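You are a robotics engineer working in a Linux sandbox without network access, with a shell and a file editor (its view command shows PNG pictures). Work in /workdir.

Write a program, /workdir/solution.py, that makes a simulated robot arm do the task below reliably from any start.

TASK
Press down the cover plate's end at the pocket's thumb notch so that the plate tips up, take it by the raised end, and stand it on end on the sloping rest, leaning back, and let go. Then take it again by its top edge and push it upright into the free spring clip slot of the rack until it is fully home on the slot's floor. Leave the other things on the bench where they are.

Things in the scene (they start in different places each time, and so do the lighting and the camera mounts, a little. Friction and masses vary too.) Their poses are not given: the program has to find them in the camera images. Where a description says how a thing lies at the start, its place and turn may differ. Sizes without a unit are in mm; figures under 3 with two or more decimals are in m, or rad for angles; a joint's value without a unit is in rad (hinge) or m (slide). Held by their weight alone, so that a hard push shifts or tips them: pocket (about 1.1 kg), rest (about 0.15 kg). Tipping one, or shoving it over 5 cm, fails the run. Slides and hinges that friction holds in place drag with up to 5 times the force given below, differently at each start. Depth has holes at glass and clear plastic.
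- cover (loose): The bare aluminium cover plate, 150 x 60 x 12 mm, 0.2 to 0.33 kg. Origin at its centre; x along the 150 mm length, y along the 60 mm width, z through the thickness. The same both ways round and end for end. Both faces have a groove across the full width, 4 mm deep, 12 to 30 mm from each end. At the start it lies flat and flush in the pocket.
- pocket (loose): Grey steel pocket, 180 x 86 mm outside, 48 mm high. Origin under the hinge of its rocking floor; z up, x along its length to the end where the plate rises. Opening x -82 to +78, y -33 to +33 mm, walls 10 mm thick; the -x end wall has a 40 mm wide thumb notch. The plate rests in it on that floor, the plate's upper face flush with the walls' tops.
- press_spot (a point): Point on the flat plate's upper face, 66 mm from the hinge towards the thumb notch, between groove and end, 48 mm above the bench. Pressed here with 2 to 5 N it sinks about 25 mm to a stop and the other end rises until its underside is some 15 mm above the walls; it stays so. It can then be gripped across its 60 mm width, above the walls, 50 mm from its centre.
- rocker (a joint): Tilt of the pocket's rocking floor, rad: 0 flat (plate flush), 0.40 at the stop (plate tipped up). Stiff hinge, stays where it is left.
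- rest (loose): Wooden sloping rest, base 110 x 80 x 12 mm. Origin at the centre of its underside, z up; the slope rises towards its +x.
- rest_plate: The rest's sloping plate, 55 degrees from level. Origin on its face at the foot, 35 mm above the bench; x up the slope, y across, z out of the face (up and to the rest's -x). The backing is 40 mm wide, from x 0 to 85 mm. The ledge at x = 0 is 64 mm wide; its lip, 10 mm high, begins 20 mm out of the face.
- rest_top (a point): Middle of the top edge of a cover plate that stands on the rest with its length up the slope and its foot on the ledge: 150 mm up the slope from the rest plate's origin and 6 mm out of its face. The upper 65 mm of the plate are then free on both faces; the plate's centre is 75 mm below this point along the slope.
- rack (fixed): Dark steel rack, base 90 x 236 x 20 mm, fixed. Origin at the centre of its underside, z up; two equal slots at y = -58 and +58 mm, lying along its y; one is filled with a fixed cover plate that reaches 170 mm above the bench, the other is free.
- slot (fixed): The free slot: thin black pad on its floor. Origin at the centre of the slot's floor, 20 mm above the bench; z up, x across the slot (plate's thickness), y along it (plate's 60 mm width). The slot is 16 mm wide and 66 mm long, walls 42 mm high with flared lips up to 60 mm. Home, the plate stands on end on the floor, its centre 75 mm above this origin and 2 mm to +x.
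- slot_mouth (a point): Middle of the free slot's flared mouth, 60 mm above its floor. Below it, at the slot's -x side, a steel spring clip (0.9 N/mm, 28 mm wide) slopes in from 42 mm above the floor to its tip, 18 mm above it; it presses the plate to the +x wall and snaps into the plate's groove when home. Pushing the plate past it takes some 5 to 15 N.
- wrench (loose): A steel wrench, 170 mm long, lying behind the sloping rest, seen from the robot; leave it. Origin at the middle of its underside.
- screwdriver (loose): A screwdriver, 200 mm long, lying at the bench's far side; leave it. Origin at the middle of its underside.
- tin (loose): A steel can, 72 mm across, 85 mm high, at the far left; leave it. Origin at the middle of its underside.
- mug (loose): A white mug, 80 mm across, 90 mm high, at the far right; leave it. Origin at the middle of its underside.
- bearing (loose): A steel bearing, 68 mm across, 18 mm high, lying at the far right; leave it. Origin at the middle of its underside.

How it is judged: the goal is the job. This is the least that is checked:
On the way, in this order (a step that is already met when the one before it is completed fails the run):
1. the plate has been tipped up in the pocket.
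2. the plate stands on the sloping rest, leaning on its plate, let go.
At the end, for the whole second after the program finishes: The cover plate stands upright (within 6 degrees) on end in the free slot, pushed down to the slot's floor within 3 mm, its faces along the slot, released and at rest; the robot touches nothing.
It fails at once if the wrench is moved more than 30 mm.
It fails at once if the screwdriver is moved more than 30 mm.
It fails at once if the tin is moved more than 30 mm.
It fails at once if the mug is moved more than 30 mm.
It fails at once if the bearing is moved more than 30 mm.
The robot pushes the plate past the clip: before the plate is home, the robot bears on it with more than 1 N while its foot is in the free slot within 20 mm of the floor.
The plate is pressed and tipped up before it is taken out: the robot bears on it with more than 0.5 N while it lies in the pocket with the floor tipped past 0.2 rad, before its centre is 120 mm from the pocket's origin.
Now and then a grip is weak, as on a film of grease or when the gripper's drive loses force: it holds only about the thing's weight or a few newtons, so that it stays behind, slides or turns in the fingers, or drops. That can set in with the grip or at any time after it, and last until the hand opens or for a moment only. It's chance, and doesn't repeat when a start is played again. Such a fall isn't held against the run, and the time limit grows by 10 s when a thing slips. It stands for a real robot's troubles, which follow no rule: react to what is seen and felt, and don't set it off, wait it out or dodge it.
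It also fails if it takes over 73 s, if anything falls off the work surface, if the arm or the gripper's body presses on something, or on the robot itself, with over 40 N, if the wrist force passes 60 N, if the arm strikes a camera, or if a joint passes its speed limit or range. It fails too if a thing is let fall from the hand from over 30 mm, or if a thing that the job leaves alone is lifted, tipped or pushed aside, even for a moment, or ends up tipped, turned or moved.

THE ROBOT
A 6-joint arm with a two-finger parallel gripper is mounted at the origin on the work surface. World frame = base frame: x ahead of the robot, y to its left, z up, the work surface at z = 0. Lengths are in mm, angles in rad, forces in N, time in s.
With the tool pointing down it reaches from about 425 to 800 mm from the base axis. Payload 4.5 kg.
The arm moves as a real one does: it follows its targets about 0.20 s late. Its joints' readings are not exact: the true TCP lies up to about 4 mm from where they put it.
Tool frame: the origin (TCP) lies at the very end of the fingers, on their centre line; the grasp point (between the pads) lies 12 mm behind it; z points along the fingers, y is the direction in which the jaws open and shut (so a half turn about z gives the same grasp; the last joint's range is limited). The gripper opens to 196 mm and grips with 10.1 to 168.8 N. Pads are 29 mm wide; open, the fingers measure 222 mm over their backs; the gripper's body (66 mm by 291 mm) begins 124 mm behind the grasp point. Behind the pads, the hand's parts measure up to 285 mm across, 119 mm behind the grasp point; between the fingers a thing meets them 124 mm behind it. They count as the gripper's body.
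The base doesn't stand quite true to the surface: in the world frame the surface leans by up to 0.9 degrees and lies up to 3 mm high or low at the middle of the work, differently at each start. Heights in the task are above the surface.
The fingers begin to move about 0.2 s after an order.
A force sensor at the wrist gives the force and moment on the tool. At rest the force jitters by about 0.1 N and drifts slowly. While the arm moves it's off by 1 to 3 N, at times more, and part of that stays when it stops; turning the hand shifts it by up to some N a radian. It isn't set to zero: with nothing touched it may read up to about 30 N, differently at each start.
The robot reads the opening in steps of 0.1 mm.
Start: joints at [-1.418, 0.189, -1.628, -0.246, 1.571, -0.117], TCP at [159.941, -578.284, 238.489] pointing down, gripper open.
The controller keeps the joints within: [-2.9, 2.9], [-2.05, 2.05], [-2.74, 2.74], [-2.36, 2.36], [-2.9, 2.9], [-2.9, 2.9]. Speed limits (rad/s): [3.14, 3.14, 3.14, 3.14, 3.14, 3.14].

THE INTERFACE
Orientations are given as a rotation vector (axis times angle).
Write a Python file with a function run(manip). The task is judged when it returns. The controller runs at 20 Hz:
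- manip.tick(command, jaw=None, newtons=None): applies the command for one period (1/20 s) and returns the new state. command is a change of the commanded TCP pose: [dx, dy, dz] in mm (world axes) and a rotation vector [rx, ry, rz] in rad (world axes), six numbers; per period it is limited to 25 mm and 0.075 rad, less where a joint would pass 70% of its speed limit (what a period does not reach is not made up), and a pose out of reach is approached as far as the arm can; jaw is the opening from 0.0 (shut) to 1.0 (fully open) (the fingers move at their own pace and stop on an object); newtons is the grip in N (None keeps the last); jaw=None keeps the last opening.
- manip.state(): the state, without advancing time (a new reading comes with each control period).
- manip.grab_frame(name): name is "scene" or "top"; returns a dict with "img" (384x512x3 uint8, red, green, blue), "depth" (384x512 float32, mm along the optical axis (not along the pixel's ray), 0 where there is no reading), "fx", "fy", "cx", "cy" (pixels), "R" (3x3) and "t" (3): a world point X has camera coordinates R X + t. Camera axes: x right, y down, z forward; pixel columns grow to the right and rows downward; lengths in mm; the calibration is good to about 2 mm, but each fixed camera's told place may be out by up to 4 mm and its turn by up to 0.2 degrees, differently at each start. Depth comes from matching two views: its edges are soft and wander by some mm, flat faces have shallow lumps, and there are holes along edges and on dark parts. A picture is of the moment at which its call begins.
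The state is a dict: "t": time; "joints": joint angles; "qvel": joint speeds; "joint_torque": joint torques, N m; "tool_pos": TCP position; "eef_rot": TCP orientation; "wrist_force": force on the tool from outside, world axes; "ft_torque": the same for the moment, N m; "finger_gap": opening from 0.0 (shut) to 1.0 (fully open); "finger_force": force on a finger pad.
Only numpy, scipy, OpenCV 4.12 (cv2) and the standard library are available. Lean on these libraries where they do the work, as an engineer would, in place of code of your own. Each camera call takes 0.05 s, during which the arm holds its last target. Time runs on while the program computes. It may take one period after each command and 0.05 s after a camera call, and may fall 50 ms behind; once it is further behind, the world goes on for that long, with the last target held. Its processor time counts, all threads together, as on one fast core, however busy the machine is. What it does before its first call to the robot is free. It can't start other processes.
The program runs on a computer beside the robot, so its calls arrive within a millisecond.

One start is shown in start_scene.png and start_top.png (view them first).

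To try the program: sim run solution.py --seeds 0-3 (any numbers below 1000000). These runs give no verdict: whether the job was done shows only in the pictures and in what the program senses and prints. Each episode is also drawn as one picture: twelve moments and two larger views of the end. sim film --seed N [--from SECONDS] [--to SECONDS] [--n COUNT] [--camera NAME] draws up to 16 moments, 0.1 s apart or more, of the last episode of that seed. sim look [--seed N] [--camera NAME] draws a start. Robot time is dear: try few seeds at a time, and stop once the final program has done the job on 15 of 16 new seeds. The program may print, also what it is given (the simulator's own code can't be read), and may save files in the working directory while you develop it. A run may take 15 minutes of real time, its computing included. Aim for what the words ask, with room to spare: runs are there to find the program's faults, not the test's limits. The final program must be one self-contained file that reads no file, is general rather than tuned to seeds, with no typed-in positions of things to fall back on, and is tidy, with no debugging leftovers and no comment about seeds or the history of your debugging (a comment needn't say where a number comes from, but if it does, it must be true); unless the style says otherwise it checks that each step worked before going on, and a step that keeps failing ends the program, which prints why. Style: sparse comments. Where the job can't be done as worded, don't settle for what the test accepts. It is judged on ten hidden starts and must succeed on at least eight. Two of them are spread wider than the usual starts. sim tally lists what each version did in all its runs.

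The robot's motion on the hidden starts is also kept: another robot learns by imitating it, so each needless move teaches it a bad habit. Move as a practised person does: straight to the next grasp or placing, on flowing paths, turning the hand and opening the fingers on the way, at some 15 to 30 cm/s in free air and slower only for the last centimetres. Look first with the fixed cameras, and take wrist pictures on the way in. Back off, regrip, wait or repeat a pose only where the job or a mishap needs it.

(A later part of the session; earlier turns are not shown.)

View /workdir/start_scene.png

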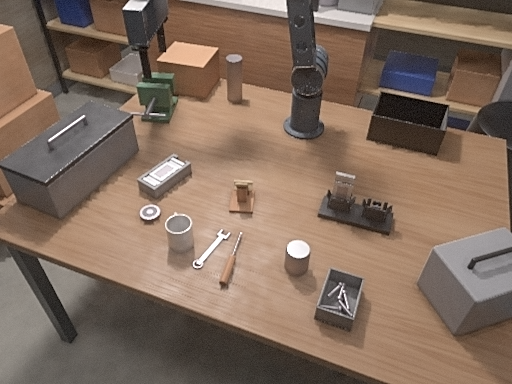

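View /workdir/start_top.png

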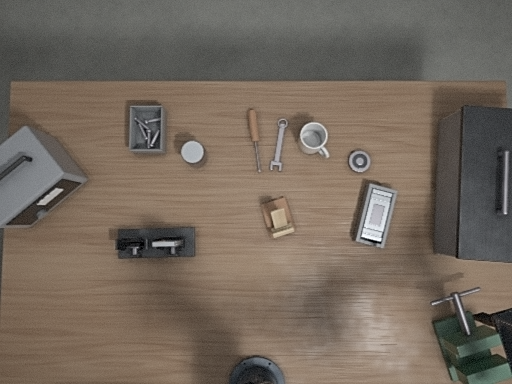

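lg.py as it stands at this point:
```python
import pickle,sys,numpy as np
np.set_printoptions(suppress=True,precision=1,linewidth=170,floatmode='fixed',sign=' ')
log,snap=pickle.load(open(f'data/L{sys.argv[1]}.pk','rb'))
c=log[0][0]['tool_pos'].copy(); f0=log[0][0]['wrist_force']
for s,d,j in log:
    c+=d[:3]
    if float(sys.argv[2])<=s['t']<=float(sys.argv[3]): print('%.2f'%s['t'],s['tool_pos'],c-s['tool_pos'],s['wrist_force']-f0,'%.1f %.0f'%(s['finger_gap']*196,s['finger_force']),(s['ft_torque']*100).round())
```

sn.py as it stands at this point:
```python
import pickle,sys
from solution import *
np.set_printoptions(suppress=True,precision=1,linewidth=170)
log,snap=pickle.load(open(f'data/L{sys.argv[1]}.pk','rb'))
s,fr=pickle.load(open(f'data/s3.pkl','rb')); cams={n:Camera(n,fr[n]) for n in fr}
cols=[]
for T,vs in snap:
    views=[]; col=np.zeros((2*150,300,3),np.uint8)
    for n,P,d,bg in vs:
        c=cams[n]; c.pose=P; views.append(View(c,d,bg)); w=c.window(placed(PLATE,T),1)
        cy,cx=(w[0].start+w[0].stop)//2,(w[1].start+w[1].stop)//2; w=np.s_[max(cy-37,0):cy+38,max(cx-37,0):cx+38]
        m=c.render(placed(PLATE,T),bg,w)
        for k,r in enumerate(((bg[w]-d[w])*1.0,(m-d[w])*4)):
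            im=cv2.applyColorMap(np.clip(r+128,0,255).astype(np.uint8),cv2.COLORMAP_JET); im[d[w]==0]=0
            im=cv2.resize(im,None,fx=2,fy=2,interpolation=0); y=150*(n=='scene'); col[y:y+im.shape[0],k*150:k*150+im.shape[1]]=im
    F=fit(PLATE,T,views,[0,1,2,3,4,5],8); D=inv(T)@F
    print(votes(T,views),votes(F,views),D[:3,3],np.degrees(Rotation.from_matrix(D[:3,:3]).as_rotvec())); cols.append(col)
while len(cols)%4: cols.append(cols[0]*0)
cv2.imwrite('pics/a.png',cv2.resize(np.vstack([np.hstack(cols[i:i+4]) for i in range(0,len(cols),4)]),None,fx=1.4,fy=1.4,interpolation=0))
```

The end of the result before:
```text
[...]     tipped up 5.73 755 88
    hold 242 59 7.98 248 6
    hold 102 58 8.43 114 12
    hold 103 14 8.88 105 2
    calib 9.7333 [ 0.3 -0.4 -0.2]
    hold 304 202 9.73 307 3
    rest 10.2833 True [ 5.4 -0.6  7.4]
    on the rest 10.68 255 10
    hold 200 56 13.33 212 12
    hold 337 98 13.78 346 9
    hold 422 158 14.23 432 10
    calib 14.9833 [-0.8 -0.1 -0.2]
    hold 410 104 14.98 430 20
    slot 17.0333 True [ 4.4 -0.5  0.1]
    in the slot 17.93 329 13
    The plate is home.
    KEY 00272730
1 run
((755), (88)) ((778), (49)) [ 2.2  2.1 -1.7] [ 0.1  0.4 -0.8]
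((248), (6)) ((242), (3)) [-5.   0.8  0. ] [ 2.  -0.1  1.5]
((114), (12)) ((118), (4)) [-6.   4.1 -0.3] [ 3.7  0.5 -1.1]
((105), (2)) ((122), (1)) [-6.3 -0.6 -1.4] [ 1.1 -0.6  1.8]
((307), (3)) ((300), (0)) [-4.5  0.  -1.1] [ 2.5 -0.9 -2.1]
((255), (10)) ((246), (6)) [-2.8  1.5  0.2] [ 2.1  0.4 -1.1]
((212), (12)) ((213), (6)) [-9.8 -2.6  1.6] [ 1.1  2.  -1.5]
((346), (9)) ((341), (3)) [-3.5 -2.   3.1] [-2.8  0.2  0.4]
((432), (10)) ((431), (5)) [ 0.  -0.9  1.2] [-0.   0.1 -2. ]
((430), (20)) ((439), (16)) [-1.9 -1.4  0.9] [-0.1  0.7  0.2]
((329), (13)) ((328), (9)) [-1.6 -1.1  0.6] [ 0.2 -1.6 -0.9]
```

```bash
cd /workdir; sim film --seed 0 --from 9.5 --to 21 --n 12; cp pics/$(ls -t pics | head -1) pics/f.png; python3 lg.py 0 10.1 10.8; echo; python3 lg.py 0 14.7 15.3; echo; python3 lg.py 0 17.4 18.9; echo; python3 lg.py 0 23.5 25.6; echo; python3 lg.py 20 13.8 16.2;  python3 sn.py 0 >/dev/null
```

View /workdir/pics/f.png

View /workdir/pics/a.png

```text
picture: /workdir/pics/part_1_0.png
10.12 [711.5  -3.6 155.0] [-1.7 -0.2 -8.1] [-3.8 -2.0 -4.0] 59.1 80 [-19.0 114.0   8.0]
10.18 [711.0  -3.7 153.1] [-1.7 -0.3 -8.2] [-4.0 -2.1 -3.6] 59.1 80 [-20.0 115.0   8.0]
10.22 [710.6  -3.9 151.2] [-1.7 -0.3 -8.2] [-4.7 -2.0 -3.5] 59.1 80 [-21.0 115.0   8.0]
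10.28 [710.1  -4.1 149.2] [-1.3 -0.1 -6.3] [-4.4 -3.0 -3.7] 59.1 80 [-21.0 115.0   8.0]
10.32 [709.7  -4.3 147.4] [-1.3 -0.1 -5.1] [-2.5 -2.3 -3.2] 59.1 80 [-6.0 31.0 14.0]
10.38 [709.6  -4.4 146.3] [-1.5 -0.1 -4.6] [-3.1 -2.5 -2.5] 59.1 80 [-16.0  83.0  10.0]
10.43 [709.6  -4.4 145.9] [-0.1  0.0  0.4] [-4.1 -1.7  2.2] 59.1 80 [  9.0  82.0  11.0]
10.47 [709.7  -4.4 145.8] [-0.1  0.1  0.4] [-4.6 -1.8  1.7] 59.1 80 [  10.0  103.0   13.0]
10.53 [709.7  -4.4 145.8] [-0.1  0.1  0.4] [-3.9 -1.5  3.2] 59.1 80 [ 15.0  57.0  13.0]
10.57 [709.7  -4.5 145.8] [-0.1  0.1  0.4] [-3.6 -1.6  3.1] 59.1 80 [ 10.0  49.0  12.0]
10.62 [709.6  -4.5 145.9] [-0.0  0.1  0.4] [-2.5 -2.0  1.6] 59.1 80 [-7.0 39.0 10.0]
10.68 [709.3  -4.5 145.6] [ 0.3  0.1  0.6] [-3.9 -2.6 -0.1] 63.8 0 [-17.0  98.0   9.0]
10.72 [709.0  -4.5 145.3] [ 0.6  0.1  1.0] [-4.2 -2.7 -1.1] 72.7 0 [-17.0 101.0   9.0]

14.72 [706.0  -7.3 144.0] [-0.0  0.6 -3.4] [-4.3 -2.8  0.8] 86.1 0 [ 32.0 -93.0 -11.0]
14.78 [706.2  -7.2 143.3] [-0.1  0.6 -2.7] [-4.0 -2.6  1.2] 86.1 0 [ 31.0 -93.0 -11.0]
14.82 [706.2  -7.2 142.8] [-0.2  0.5 -2.2] [-4.4 -2.3  1.1] 81.2 0 [ 32.0 -93.0 -10.0]
14.88 [706.2  -7.2 142.5] [-0.2  0.5 -1.9] [-4.2 -2.7  0.9] 72.3 0 [ 32.0 -92.0 -11.0]
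14.93 [706.3  -7.1 142.2] [-0.2  0.4 -1.6] [-3.2 -1.3  1.4] 62.0 0 [  64.0 -105.0  -20.0]
14.97 [706.3  -7.2 142.2] [-0.3  0.5 -1.6] [-4.8 -2.1  2.7] 59.1 80 [ 35.0 -66.0 -14.0]
15.03 [706.3  -7.1 142.1] [ 0.2  0.6 -0.1] [-4.9 -2.2  3.5] 59.1 80 [ 34.0 -61.0 -12.0]
15.07 [706.4  -7.1 142.1] [ 1.2  0.8  2.8] [-5.5 -2.3  3.6] 59.1 80 [ 27.0 -47.0 -11.0]
15.12 [706.4  -7.1 142.2] [ 3.0  1.1  7.9] [-5.3 -3.0 -0.6] 59.1 80 [ 15.0 -83.0  -8.0]
15.18 [706.4  -7.0 142.9] [  5.4   1.5  14.7] [-5.0 -2.3 -3.7] 59.1 80 [  40.0 -124.0  -12.0]
15.22 [707.1  -6.8 145.2] [  7.1   1.8  22.2] [-4.9 -2.2 -4.0] 59.1 80 [  39.0 -120.0  -13.0]
15.28 [708.6  -6.6 149.6] [  7.4   1.8  30.1] [-4.5 -2.6 -4.5] 59.1 80 [  40.0 -127.0  -11.0]

17.43 [ 446.3 -205.0  215.7] [-7.6 -4.7 -0.4] [-4.0 -2.3 -4.1] 59.1 80 [ -7.0 136.0  11.0]
17.48 [ 446.2 -205.0  215.6] [-7.6 -4.7 -0.2] [-3.9 -1.9 -4.0] 59.1 80 [ -7.0 136.0  11.0]
17.62 [ 446.2 -205.1  215.3] [-7.5 -4.7 -3.0] [-4.0 -2.3 -3.8] 59.1 80 [ -7.0 136.0  11.0]
17.68 [ 446.2 -205.1  215.0] [-7.6 -4.7 -5.7] [-4.2 -2.2 -3.3] 59.1 80 [ -7.0 133.0  12.0]
17.73 [ 446.3 -205.2  214.1] [-7.7 -4.7 -7.7] [-4.5 -2.1 -3.2] 59.1 80 [ -7.0 132.0  11.0]
17.77 [ 446.3 -205.3  212.4] [-7.7 -4.7 -9.0] [-4.0 -1.9 -3.4] 59.1 80 [ -6.0 134.0  12.0]
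17.82 [ 446.2 -205.3  210.2] [-7.6 -4.7 -8.5] [-3.4 -2.2 -3.4] 59.1 80 [ -6.0 135.0  11.0]
17.88 [ 446.1 -205.3  207.7] [-7.5 -4.7 -8.8] [-3.7 -1.8 -4.2] 59.1 80 [ -6.0 137.0  12.0]
17.93 [ 446.1 -205.3  205.3] [-7.5 -4.6 -9.1] [-3.9 -1.5 -3.5] 59.1 80 [ -7.0 136.0  11.0]
17.98 [ 446.1 -205.3  202.9] [-7.5 -4.6 -9.4] [-4.3 -1.6 -3.1] 59.1 80 [ -7.0 136.0  11.0]
18.02 [ 446.1 -205.4  200.4] [-7.5 -4.5 -9.6] [-4.1 -2.2 -3.7] 59.1 80 [ -7.0 135.0  12.0]
18.07 [ 446.1 -205.4  197.8] [-7.5 -4.5 -9.8] [-4.7 -1.7 -2.7] 59.1 80 [ -9.0 166.0  14.0]
18.12 [ 446.1 -205.4  195.1] [-7.5 -4.4 -9.9] [-6.2 -2.4 -2.2] 59.1 80 [-13.0 205.0  15.0]
18.18 [ 446.1 -205.5  192.5] [ -7.6  -4.4 -10.0] [-7.2 -2.9 -1.6] 59.1 80 [-19.0 244.0  16.0]
18.23 [ 446.0 -205.6  189.8] [ -7.6  -4.3 -10.1] [-8.7 -3.6 -0.2] 59.1 80 [-20.0 280.0  18.0]
18.27 [ 446.7 -205.8  188.2] [ -8.7  -4.1 -11.2] [-9.9  1.3 16.4] 59.1 80 [ 159.0  200.0   59.0]
18.32 [ 448.6 -206.0  188.0] [-10.9  -3.7 -13.8] [-8.8  3.1 26.6] 59.1 80 [ 233.0   88.0   72.0]
18.38 [ 449.5 -206.3  186.8] [-0.8  0.3  1.3] [-6.4 -4.8  5.1] 59.1 80 [-45.0 258.0   7.0]
18.43 [ 447.0 -205.8  181.6] [ 1.6 -0.1  6.4] [-10.0  -3.2  -8.9] 59.1 80 [-40.0 291.0  13.0]
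18.48 [ 447.9 -204.8  181.0] [ 0.7 -1.2  7.0] [-7.3 -6.7 -7.2] 59.1 80 [-189.0  275.0  -12.0]
18.52 [ 449.8 -204.5  182.5] [-1.2 -1.5  5.5] [-8.2 -6.6 -4.2] 59.1 80 [-179.0  316.0   -6.0]
18.57 [ 451.3 -204.2  183.9] [-2.7 -1.8  4.1] [-9.5 -6.4 -3.7] 59.1 80 [-187.0  358.0   -4.0]
18.62 [ 453.6 -202.7  185.7] [-5.0 -3.2  2.3] [-3.8 -0.4 -1.2] 63.9 0 [  9.0  99.0  16.0]
18.68 [ 455.2 -202.1  187.1] [-6.6 -3.9  0.9] [-3.2 -1.8 -0.0] 72.9 0 [ -1.0 101.0  14.0]
18.73 [ 455.8 -201.7  187.6] [-7.6 -4.3  1.8] [-3.9 -1.8 -0.5] 81.1 0 [ -3.0 106.0  12.0]
18.77 [ 456.0 -201.4  187.7] [-8.9 -4.8  4.6] [-3.7 -2.1 -0.6] 84.3 0 [ -3.0 104.0  12.0]
18.82 [ 455.7 -201.1  187.9] [-10.6  -5.3   9.7] [-3.8 -2.0 -2.0] 85.3 0 [ -7.0 110.0  10.0]
18.88 [ 455.2 -200.9  189.2] [-12.7  -6.0  15.8] [-3.5 -1.4 -2.5] 85.8 0 [ -2.0 107.0  12.0]

23.52 [ 403.8 -207.2  161.1] [ 6.4 -2.9  3.8] [-6.6 -3.0  0.0] 58.9 80 [-74.0 115.0  -8.0]
23.57 [ 406.8 -207.0  161.6] [ 9.9 -2.5  4.3] [-5.6 -3.6  0.7] 58.9 80 [-56.0 113.0  -5.0]
23.62 [ 410.7 -206.8  162.1] [12.1 -2.0  4.3] [-6.1 -3.1  1.1] 58.9 80 [-35.0 106.0  -4.0]
23.67 [ 415.4 -206.6  162.7] [12.5 -1.8  3.9] [-7.9 -2.4  0.7] 58.9 80 [-19.0  93.0  -7.0]
23.72 [ 420.4 -206.2  163.2] [11.5 -1.7  3.4] [-5.3 -2.7  1.2] 58.9 80 [-22.0  74.0 -14.0]
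23.77 [ 425.4 -205.7  163.7] [ 9.5 -1.9  2.9] [-4.2 -1.6  1.1] 58.9 80 [-21.0  57.0 -17.0]
23.82 [ 430.2 -205.2  164.1] [ 6.7 -2.2  2.3] [-2.0 -3.2  0.0] 58.9 80 [-25.0  44.0 -20.0]
23.87 [ 434.2 -204.6  164.5] [ 3.4 -2.6  1.9] [-2.9 -3.3 -1.1] 58.9 80 [-44.0  25.0 -23.0]
23.92 [ 437.5 -204.1  164.7] [ 0.4 -3.1  1.7] [-2.2 -4.4 -2.2] 58.9 80 [-52.0  11.0 -22.0]
23.97 [ 439.9 -203.7  164.8] [-2.0 -3.6  1.6] [-2.3 -4.4 -2.4] 58.9 80 [-70.0   5.0 -23.0]
24.02 [ 441.5 -203.4  164.9] [-3.6 -3.9  1.5] [-3.8 -3.8 -2.8] 58.9 80 [-75.0   5.0 -23.0]
24.07 [ 442.6 -203.1  165.0] [-4.7 -4.1  1.4] [-4.4 -4.0 -3.0] 58.9 80 [-80.0   7.0 -22.0]
24.12 [ 443.4 -203.0  165.1] [-5.5 -4.3  1.3] [-4.2 -4.2 -2.5] 58.9 80 [-80.0  12.0 -24.0]
24.17 [ 443.9 -202.9  165.3] [-6.0 -4.4  1.1] [-4.8 -4.5 -2.4] 58.9 80 [-77.0  18.0 -23.0]
24.22 [ 444.2 -202.8  165.4] [-6.3 -4.4  0.9] [-4.8 -4.3 -2.0] 58.9 80 [-74.0  25.0 -23.0]
24.27 [ 444.5 -202.8  165.6] [-6.6 -4.5  0.8] [-5.1 -4.4 -2.2] 58.9 80 [-73.0  32.0 -23.0]
24.32 [ 444.7 -202.7  165.7] [-6.7 -4.5  0.7] [-5.5 -4.4 -2.4] 58.9 80 [-71.0  38.0 -23.0]
24.37 [ 444.8 -202.7  165.8] [-6.9 -4.5  0.6] [-5.7 -4.2 -2.4] 58.9 80 [-69.0  42.0 -24.0]
24.42 [ 444.9 -202.7  165.8] [-7.0 -4.5  0.6] [-5.7 -4.4 -2.3] 58.9 80 [-67.0  48.0 -24.0]
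24.47 [ 444.9 -202.7  165.9] [-7.0 -4.6  0.5] [-5.9 -4.5 -2.3] 58.9 80 [-67.0  51.0 -24.0]
24.52 [ 445.0 -202.7  165.9] [-7.1 -4.6  0.5] [-6.1 -4.5 -2.3] 58.9 80 [-66.0  56.0 -24.0]
24.57 [ 445.1 -202.7  166.0] [-7.2 -4.6 -1.0] [-6.0 -4.3 -2.3] 58.9 80 [-64.0  59.0 -24.0]
24.62 [ 445.1 -202.6  165.9] [-7.2 -4.6 -2.7] [-6.4 -3.8  1.6] 58.9 80 [-62.0  67.0 -25.0]
24.67 [ 445.5 -202.7  165.9] [-7.6 -4.5 -4.4] [-7.0 -1.4  2.7] 58.9 80 [ 43.0  93.0 -30.0]
24.72 [ 445.8 -202.8  165.3] [-7.9 -4.2 -5.6] [-7.7 -2.1  3.1] 58.9 80 [ 25.0 109.0 -31.0]
24.77 [ 445.9 -202.9  164.3] [-8.1 -4.1 -6.3] [-7.7 -2.6  3.3] 58.9 80 [ 10.0 113.0 -32.0]
24.82 [ 445.9 -202.8  162.8] [-8.1 -4.1 -6.6] [-7.7 -2.4  3.4] 58.9 80 [  7.0 112.0 -33.0]
24.87 [ 445.8 -202.8  161.2] [-8.1 -4.1 -6.7] [-7.2 -2.4  3.9] 58.9 80 [  6.0 108.0 -35.0]
24.92 [ 445.7 -202.7  159.5] [-8.1 -4.1 -6.8] [-7.0 -2.4  4.5] 58.9 80 [  2.0 105.0 -37.0]
24.97 [ 445.5 -202.6  157.5] [-7.8 -4.2 -6.6] [-7.7 -3.3  5.4] 58.9 80 [-51.0  90.0 -33.0]
25.02 [ 445.3 -202.6  155.7] [-7.7 -4.2 -6.5] [-6.4 -5.0  0.2] 58.9 80 [-84.0  65.0 -33.0]
25.07 [ 445.2 -202.6  153.9] [-7.6 -4.2 -6.4] [-5.4 -5.0  0.2] 58.9 80 [-99.0  50.0 -31.0]
25.12 [ 445.3 -202.6  152.3] [-7.7 -4.1 -6.4] [-9.6 -3.0 10.3] 58.9 80 [-28.0 157.0 -31.0]
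25.17 [ 446.2 -202.9  151.8] [-8.7 -3.8 -6.6] [-11.4   2.2  22.5] 58.9 80 [142.0 262.0 -44.0]
25.22 [ 445.5 -202.7  149.6] [ 0.7 -0.2  2.2] [-9.0 -5.0  0.4] 58.9 80 [-63.0 148.0 -38.0]
25.27 [ 445.2 -202.4  148.0] [ 1.0 -0.4  3.8] [-9.5 -9.1 -0.8] 58.9 80 [-218.0  124.0  -35.0]
25.32 [ 446.3 -202.1  147.9] [-0.1 -0.7  3.9] [ -9.8 -10.8  -6.0] 58.9 80 [-292.0  172.0  -36.0]
25.37 [ 447.1 -201.9  148.0] [-0.9 -1.0  3.8] [-10.7 -12.0  -7.5] 58.9 80 [-350.0  197.0  -37.0]
25.42 [ 447.9 -201.7  148.3] [-1.7 -1.2  3.5] [-11.2 -12.2  -7.7] 58.9 80 [-371.0  223.0  -38.0]
25.47 [ 450.6 -199.4  149.2] [-4.4 -3.5  2.5] [-2.8 -0.5  0.3] 63.8 0 [ 34.0 -22.0  -1.0]
25.52 [ 452.6 -198.1  150.3] [-6.4 -4.7  1.5] [-3.2 -1.8  0.6] 72.7 0 [ 24.0 -19.0  -2.0]
25.57 [ 453.3 -197.9  150.9] [-7.1 -4.9  2.3] [-3.8 -2.4  0.2] 81.1 0 [ 15.0 -12.0  -1.0]

13.93 [ 427.1  356.2  211.1] [-0.1  0.4 -6.0] [-2.4 -3.8 -4.2] 59.1 80 [-46.0 108.0  23.0]
13.97 [ 427.2  356.3  210.3] [-0.3  0.2 -8.1] [-2.3 -3.4 -3.3] 59.1 80 [-44.0 104.0  21.0]
14.03 [ 427.2  356.4  208.9] [-0.4  0.0 -9.8] [-2.2 -3.3 -3.4] 59.1 80 [-44.0 102.0  22.0]
14.07 [ 427.2  356.4  207.0] [ -0.5   0.0 -10.8] [-2.3 -4.0 -3.7] 59.1 80 [-45.0 103.0  22.0]
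14.12 [ 427.1  356.3  204.5] [-0.4  0.1 -9.7] [-2.4 -3.3 -4.2] 59.1 80 [-46.0 104.0  22.0]
14.18 [ 426.9  356.2  201.9] [-0.3  0.1 -9.9] [-2.7 -3.6 -4.0] 59.1 80 [-46.0 107.0  23.0]
14.22 [ 426.8  356.1  199.4] [ -0.1   0.2 -10.1] [-3.0 -3.7 -3.6] 59.1 80 [-46.0 107.0  22.0]
14.28 [ 426.7  356.0  197.0] [ -0.0   0.2 -10.4] [-2.9 -3.6 -3.8] 59.1 80 [-46.0 106.0  21.0]
14.32 [ 426.7  356.0  194.5] [ -0.0   0.2 -10.7] [-2.3 -3.1 -3.6] 59.1 80 [-45.0 106.0  22.0]
14.38 [ 426.7  356.0  191.9] [  0.0   0.2 -10.8] [-2.0 -3.4 -3.7] 59.1 80 [-45.0 106.0  22.0]
14.43 [ 426.7  356.0  189.2] [  0.1   0.2 -10.9] [-1.6 -3.3 -3.3] 59.1 80 [-46.0 106.0  22.0]
14.47 [ 426.7  355.9  186.5] [  0.1   0.2 -10.9] [-1.5 -3.4 -3.1] 59.1 80 [-46.0 106.0  23.0]
14.53 [ 426.6  355.9  183.8] [  0.1   0.1 -11.0] [-2.2 -3.1 -4.5] 59.1 80 [-45.0 106.0  22.0]
14.57 [ 426.6  355.9  181.0] [  0.2   0.1 -11.0] [-2.2 -3.9 -4.2] 59.1 80 [-46.0 106.0  22.0]
14.62 [ 426.6  355.9  178.3] [  0.2   0.1 -11.0] [-2.2 -3.8 -3.7] 59.1 80 [-46.0 107.0  22.0]
14.68 [ 426.6  355.9  175.6] [  0.2   0.0 -11.0] [-1.7 -4.1 -3.4] 59.1 80 [-43.0  97.0  23.0]
14.72 [ 426.8  356.0  173.0] [  0.1  -0.0 -10.2] [-0.4 -3.4 -2.7] 59.1 80 [-31.0  51.0  24.0]
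14.78 [ 427.0  356.1  170.8] [-0.1 -0.1 -9.7] [-0.4 -3.6 -1.3] 59.1 80 [-27.0  23.0  28.0]
14.82 [ 427.3  356.2  168.8] [-0.2 -0.3 -9.5] [-1.9 -2.9  1.0] 59.1 80 [-24.0  28.0  32.0]
14.88 [ 427.4  356.1  166.7] [-0.3 -0.3 -9.1] [-1.9 -3.4  1.2] 59.1 80 [-23.0  27.0  35.0]
14.93 [ 427.4  356.1  164.6] [-0.4 -0.2 -8.8] [-1.7 -3.3  1.5] 59.1 80 [-20.0  22.0  36.0]
14.97 [ 427.5  356.0  162.7] [-0.4 -0.2 -8.7] [-1.3 -3.6  2.9] 59.1 80 [-19.0  17.0  38.0]
15.03 [ 427.5  355.9  160.8] [-0.4 -0.1 -8.5] [-0.8 -3.2  0.6] 59.1 80 [-18.0  40.0  40.0]
15.07 [ 427.2  355.6  158.4] [-0.1  0.2 -7.8] [-0.3 -2.9 -0.7] 59.1 80 [-11.0  28.0  38.0]
15.12 [ 427.1  355.3  156.2] [ 0.1  0.4 -7.4] [-1.2 -3.5 -1.2] 59.1 80 [-14.0  15.0  35.0]
15.18 [ 427.2  355.3  154.4] [ 0.1  0.5 -7.3] [-1.1 -3.6 -0.8] 59.1 80 [-16.0  11.0  35.0]
15.22 [ 427.2  355.2  152.6] [ 0.0  0.5 -7.3] [-0.5 -3.6 -0.5] 59.1 80 [-16.0  11.0  35.0]
15.28 [ 427.3  355.2  150.9] [ 0.0  0.5 -7.1] [ 0.1 -2.9 -1.3] 59.1 80 [-17.0  11.0  35.0]
15.32 [ 427.3  355.2  149.1] [ 0.1  0.5 -6.2] [-0.3 -2.6 -0.8] 59.1 80 [-20.0  10.0  33.0]
15.38 [ 427.3  355.2  147.5] [ 0.1  0.6 -5.3] [ 0.9 -2.9 -2.7] 59.1 80 [-27.0  37.0  29.0]
15.43 [ 426.7  354.9  145.2] [ 0.8  0.8 -3.8] [ 0.4 -2.6 -7.6] 59.1 80 [-22.0  47.0  28.0]
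15.47 [ 426.7  354.8  143.8] [ 0.9  0.9 -3.2] [ 0.1 -3.0 -4.4] 59.1 80 [-27.0   9.0  23.0]
15.53 [ 427.2  355.1  143.5] [ 0.5  0.6 -3.7] [-0.0 -3.5 -2.1] 59.1 80 [-45.0  17.0  22.0]
15.57 [ 427.5  355.3  143.0] [ 0.3  0.5 -4.0] [-0.4 -2.9 -2.0] 59.1 80 [-30.0  37.0  29.0]
15.62 [ 427.8  355.4  142.5] [ 0.0  0.3 -4.3] [-1.5 -4.1  2.8] 59.1 80 [-60.0   1.0  24.0]
15.68 [ 428.3  355.7  142.4] [-0.5  0.0 -5.0] [-3.8 -6.4  8.9] 59.1 80 [-121.0   19.0   22.0]
15.72 [ 428.8  355.9  142.4] [-1.0 -0.3 -5.8] [-5.7 -6.6 13.1] 59.1 80 [-142.0   20.0   18.0]
15.78 [ 429.3  356.1  142.4] [-1.6 -0.6 -6.6] [-6.5 -7.4 17.7] 59.1 80 [-161.0   19.0   15.0]
15.82 [ 429.8  356.2  142.4] [-0.5 -0.2  0.0] [-7.8 -7.4 20.7] 59.1 80 [-178.0   21.0   12.0]
15.88 [ 429.9  356.2  142.4] [-0.6 -0.2  0.0] [-8.3 -6.4 20.6] 59.1 80 [-138.0   39.0   26.0]
15.93 [ 429.8  356.2  142.4] [-0.5 -0.1 -0.0] [-6.4 -4.6 14.7] 59.1 80 [-94.0  44.0  27.0]
15.97 [ 429.7  356.1  142.4] [-0.3  0.0 -0.0] [-4.5 -3.8 10.4] 59.1 80 [-67.0  46.0  24.0]
16.02 [ 429.5  356.0  142.4] [-0.1  0.1 -0.0] [-4.2 -3.9  7.5] 59.1 80 [-56.0  54.0  25.0]
16.07 [ 428.9  355.8  141.8] [ 0.4  0.3  0.6] [-2.8 -3.1 -1.4] 63.9 0 [-38.0  85.0  22.0]
16.12 [ 428.5  355.4  141.2] [ 0.8  0.7  1.2] [-2.4 -3.5 -1.8] 72.9 0 [-41.0  84.0  23.0]
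16.18 [ 428.5  355.3  141.3] [ 0.4  0.6  2.4] [-2.3 -3.1 -1.4] 81.1 0 [-39.0  81.0  23.0]
```

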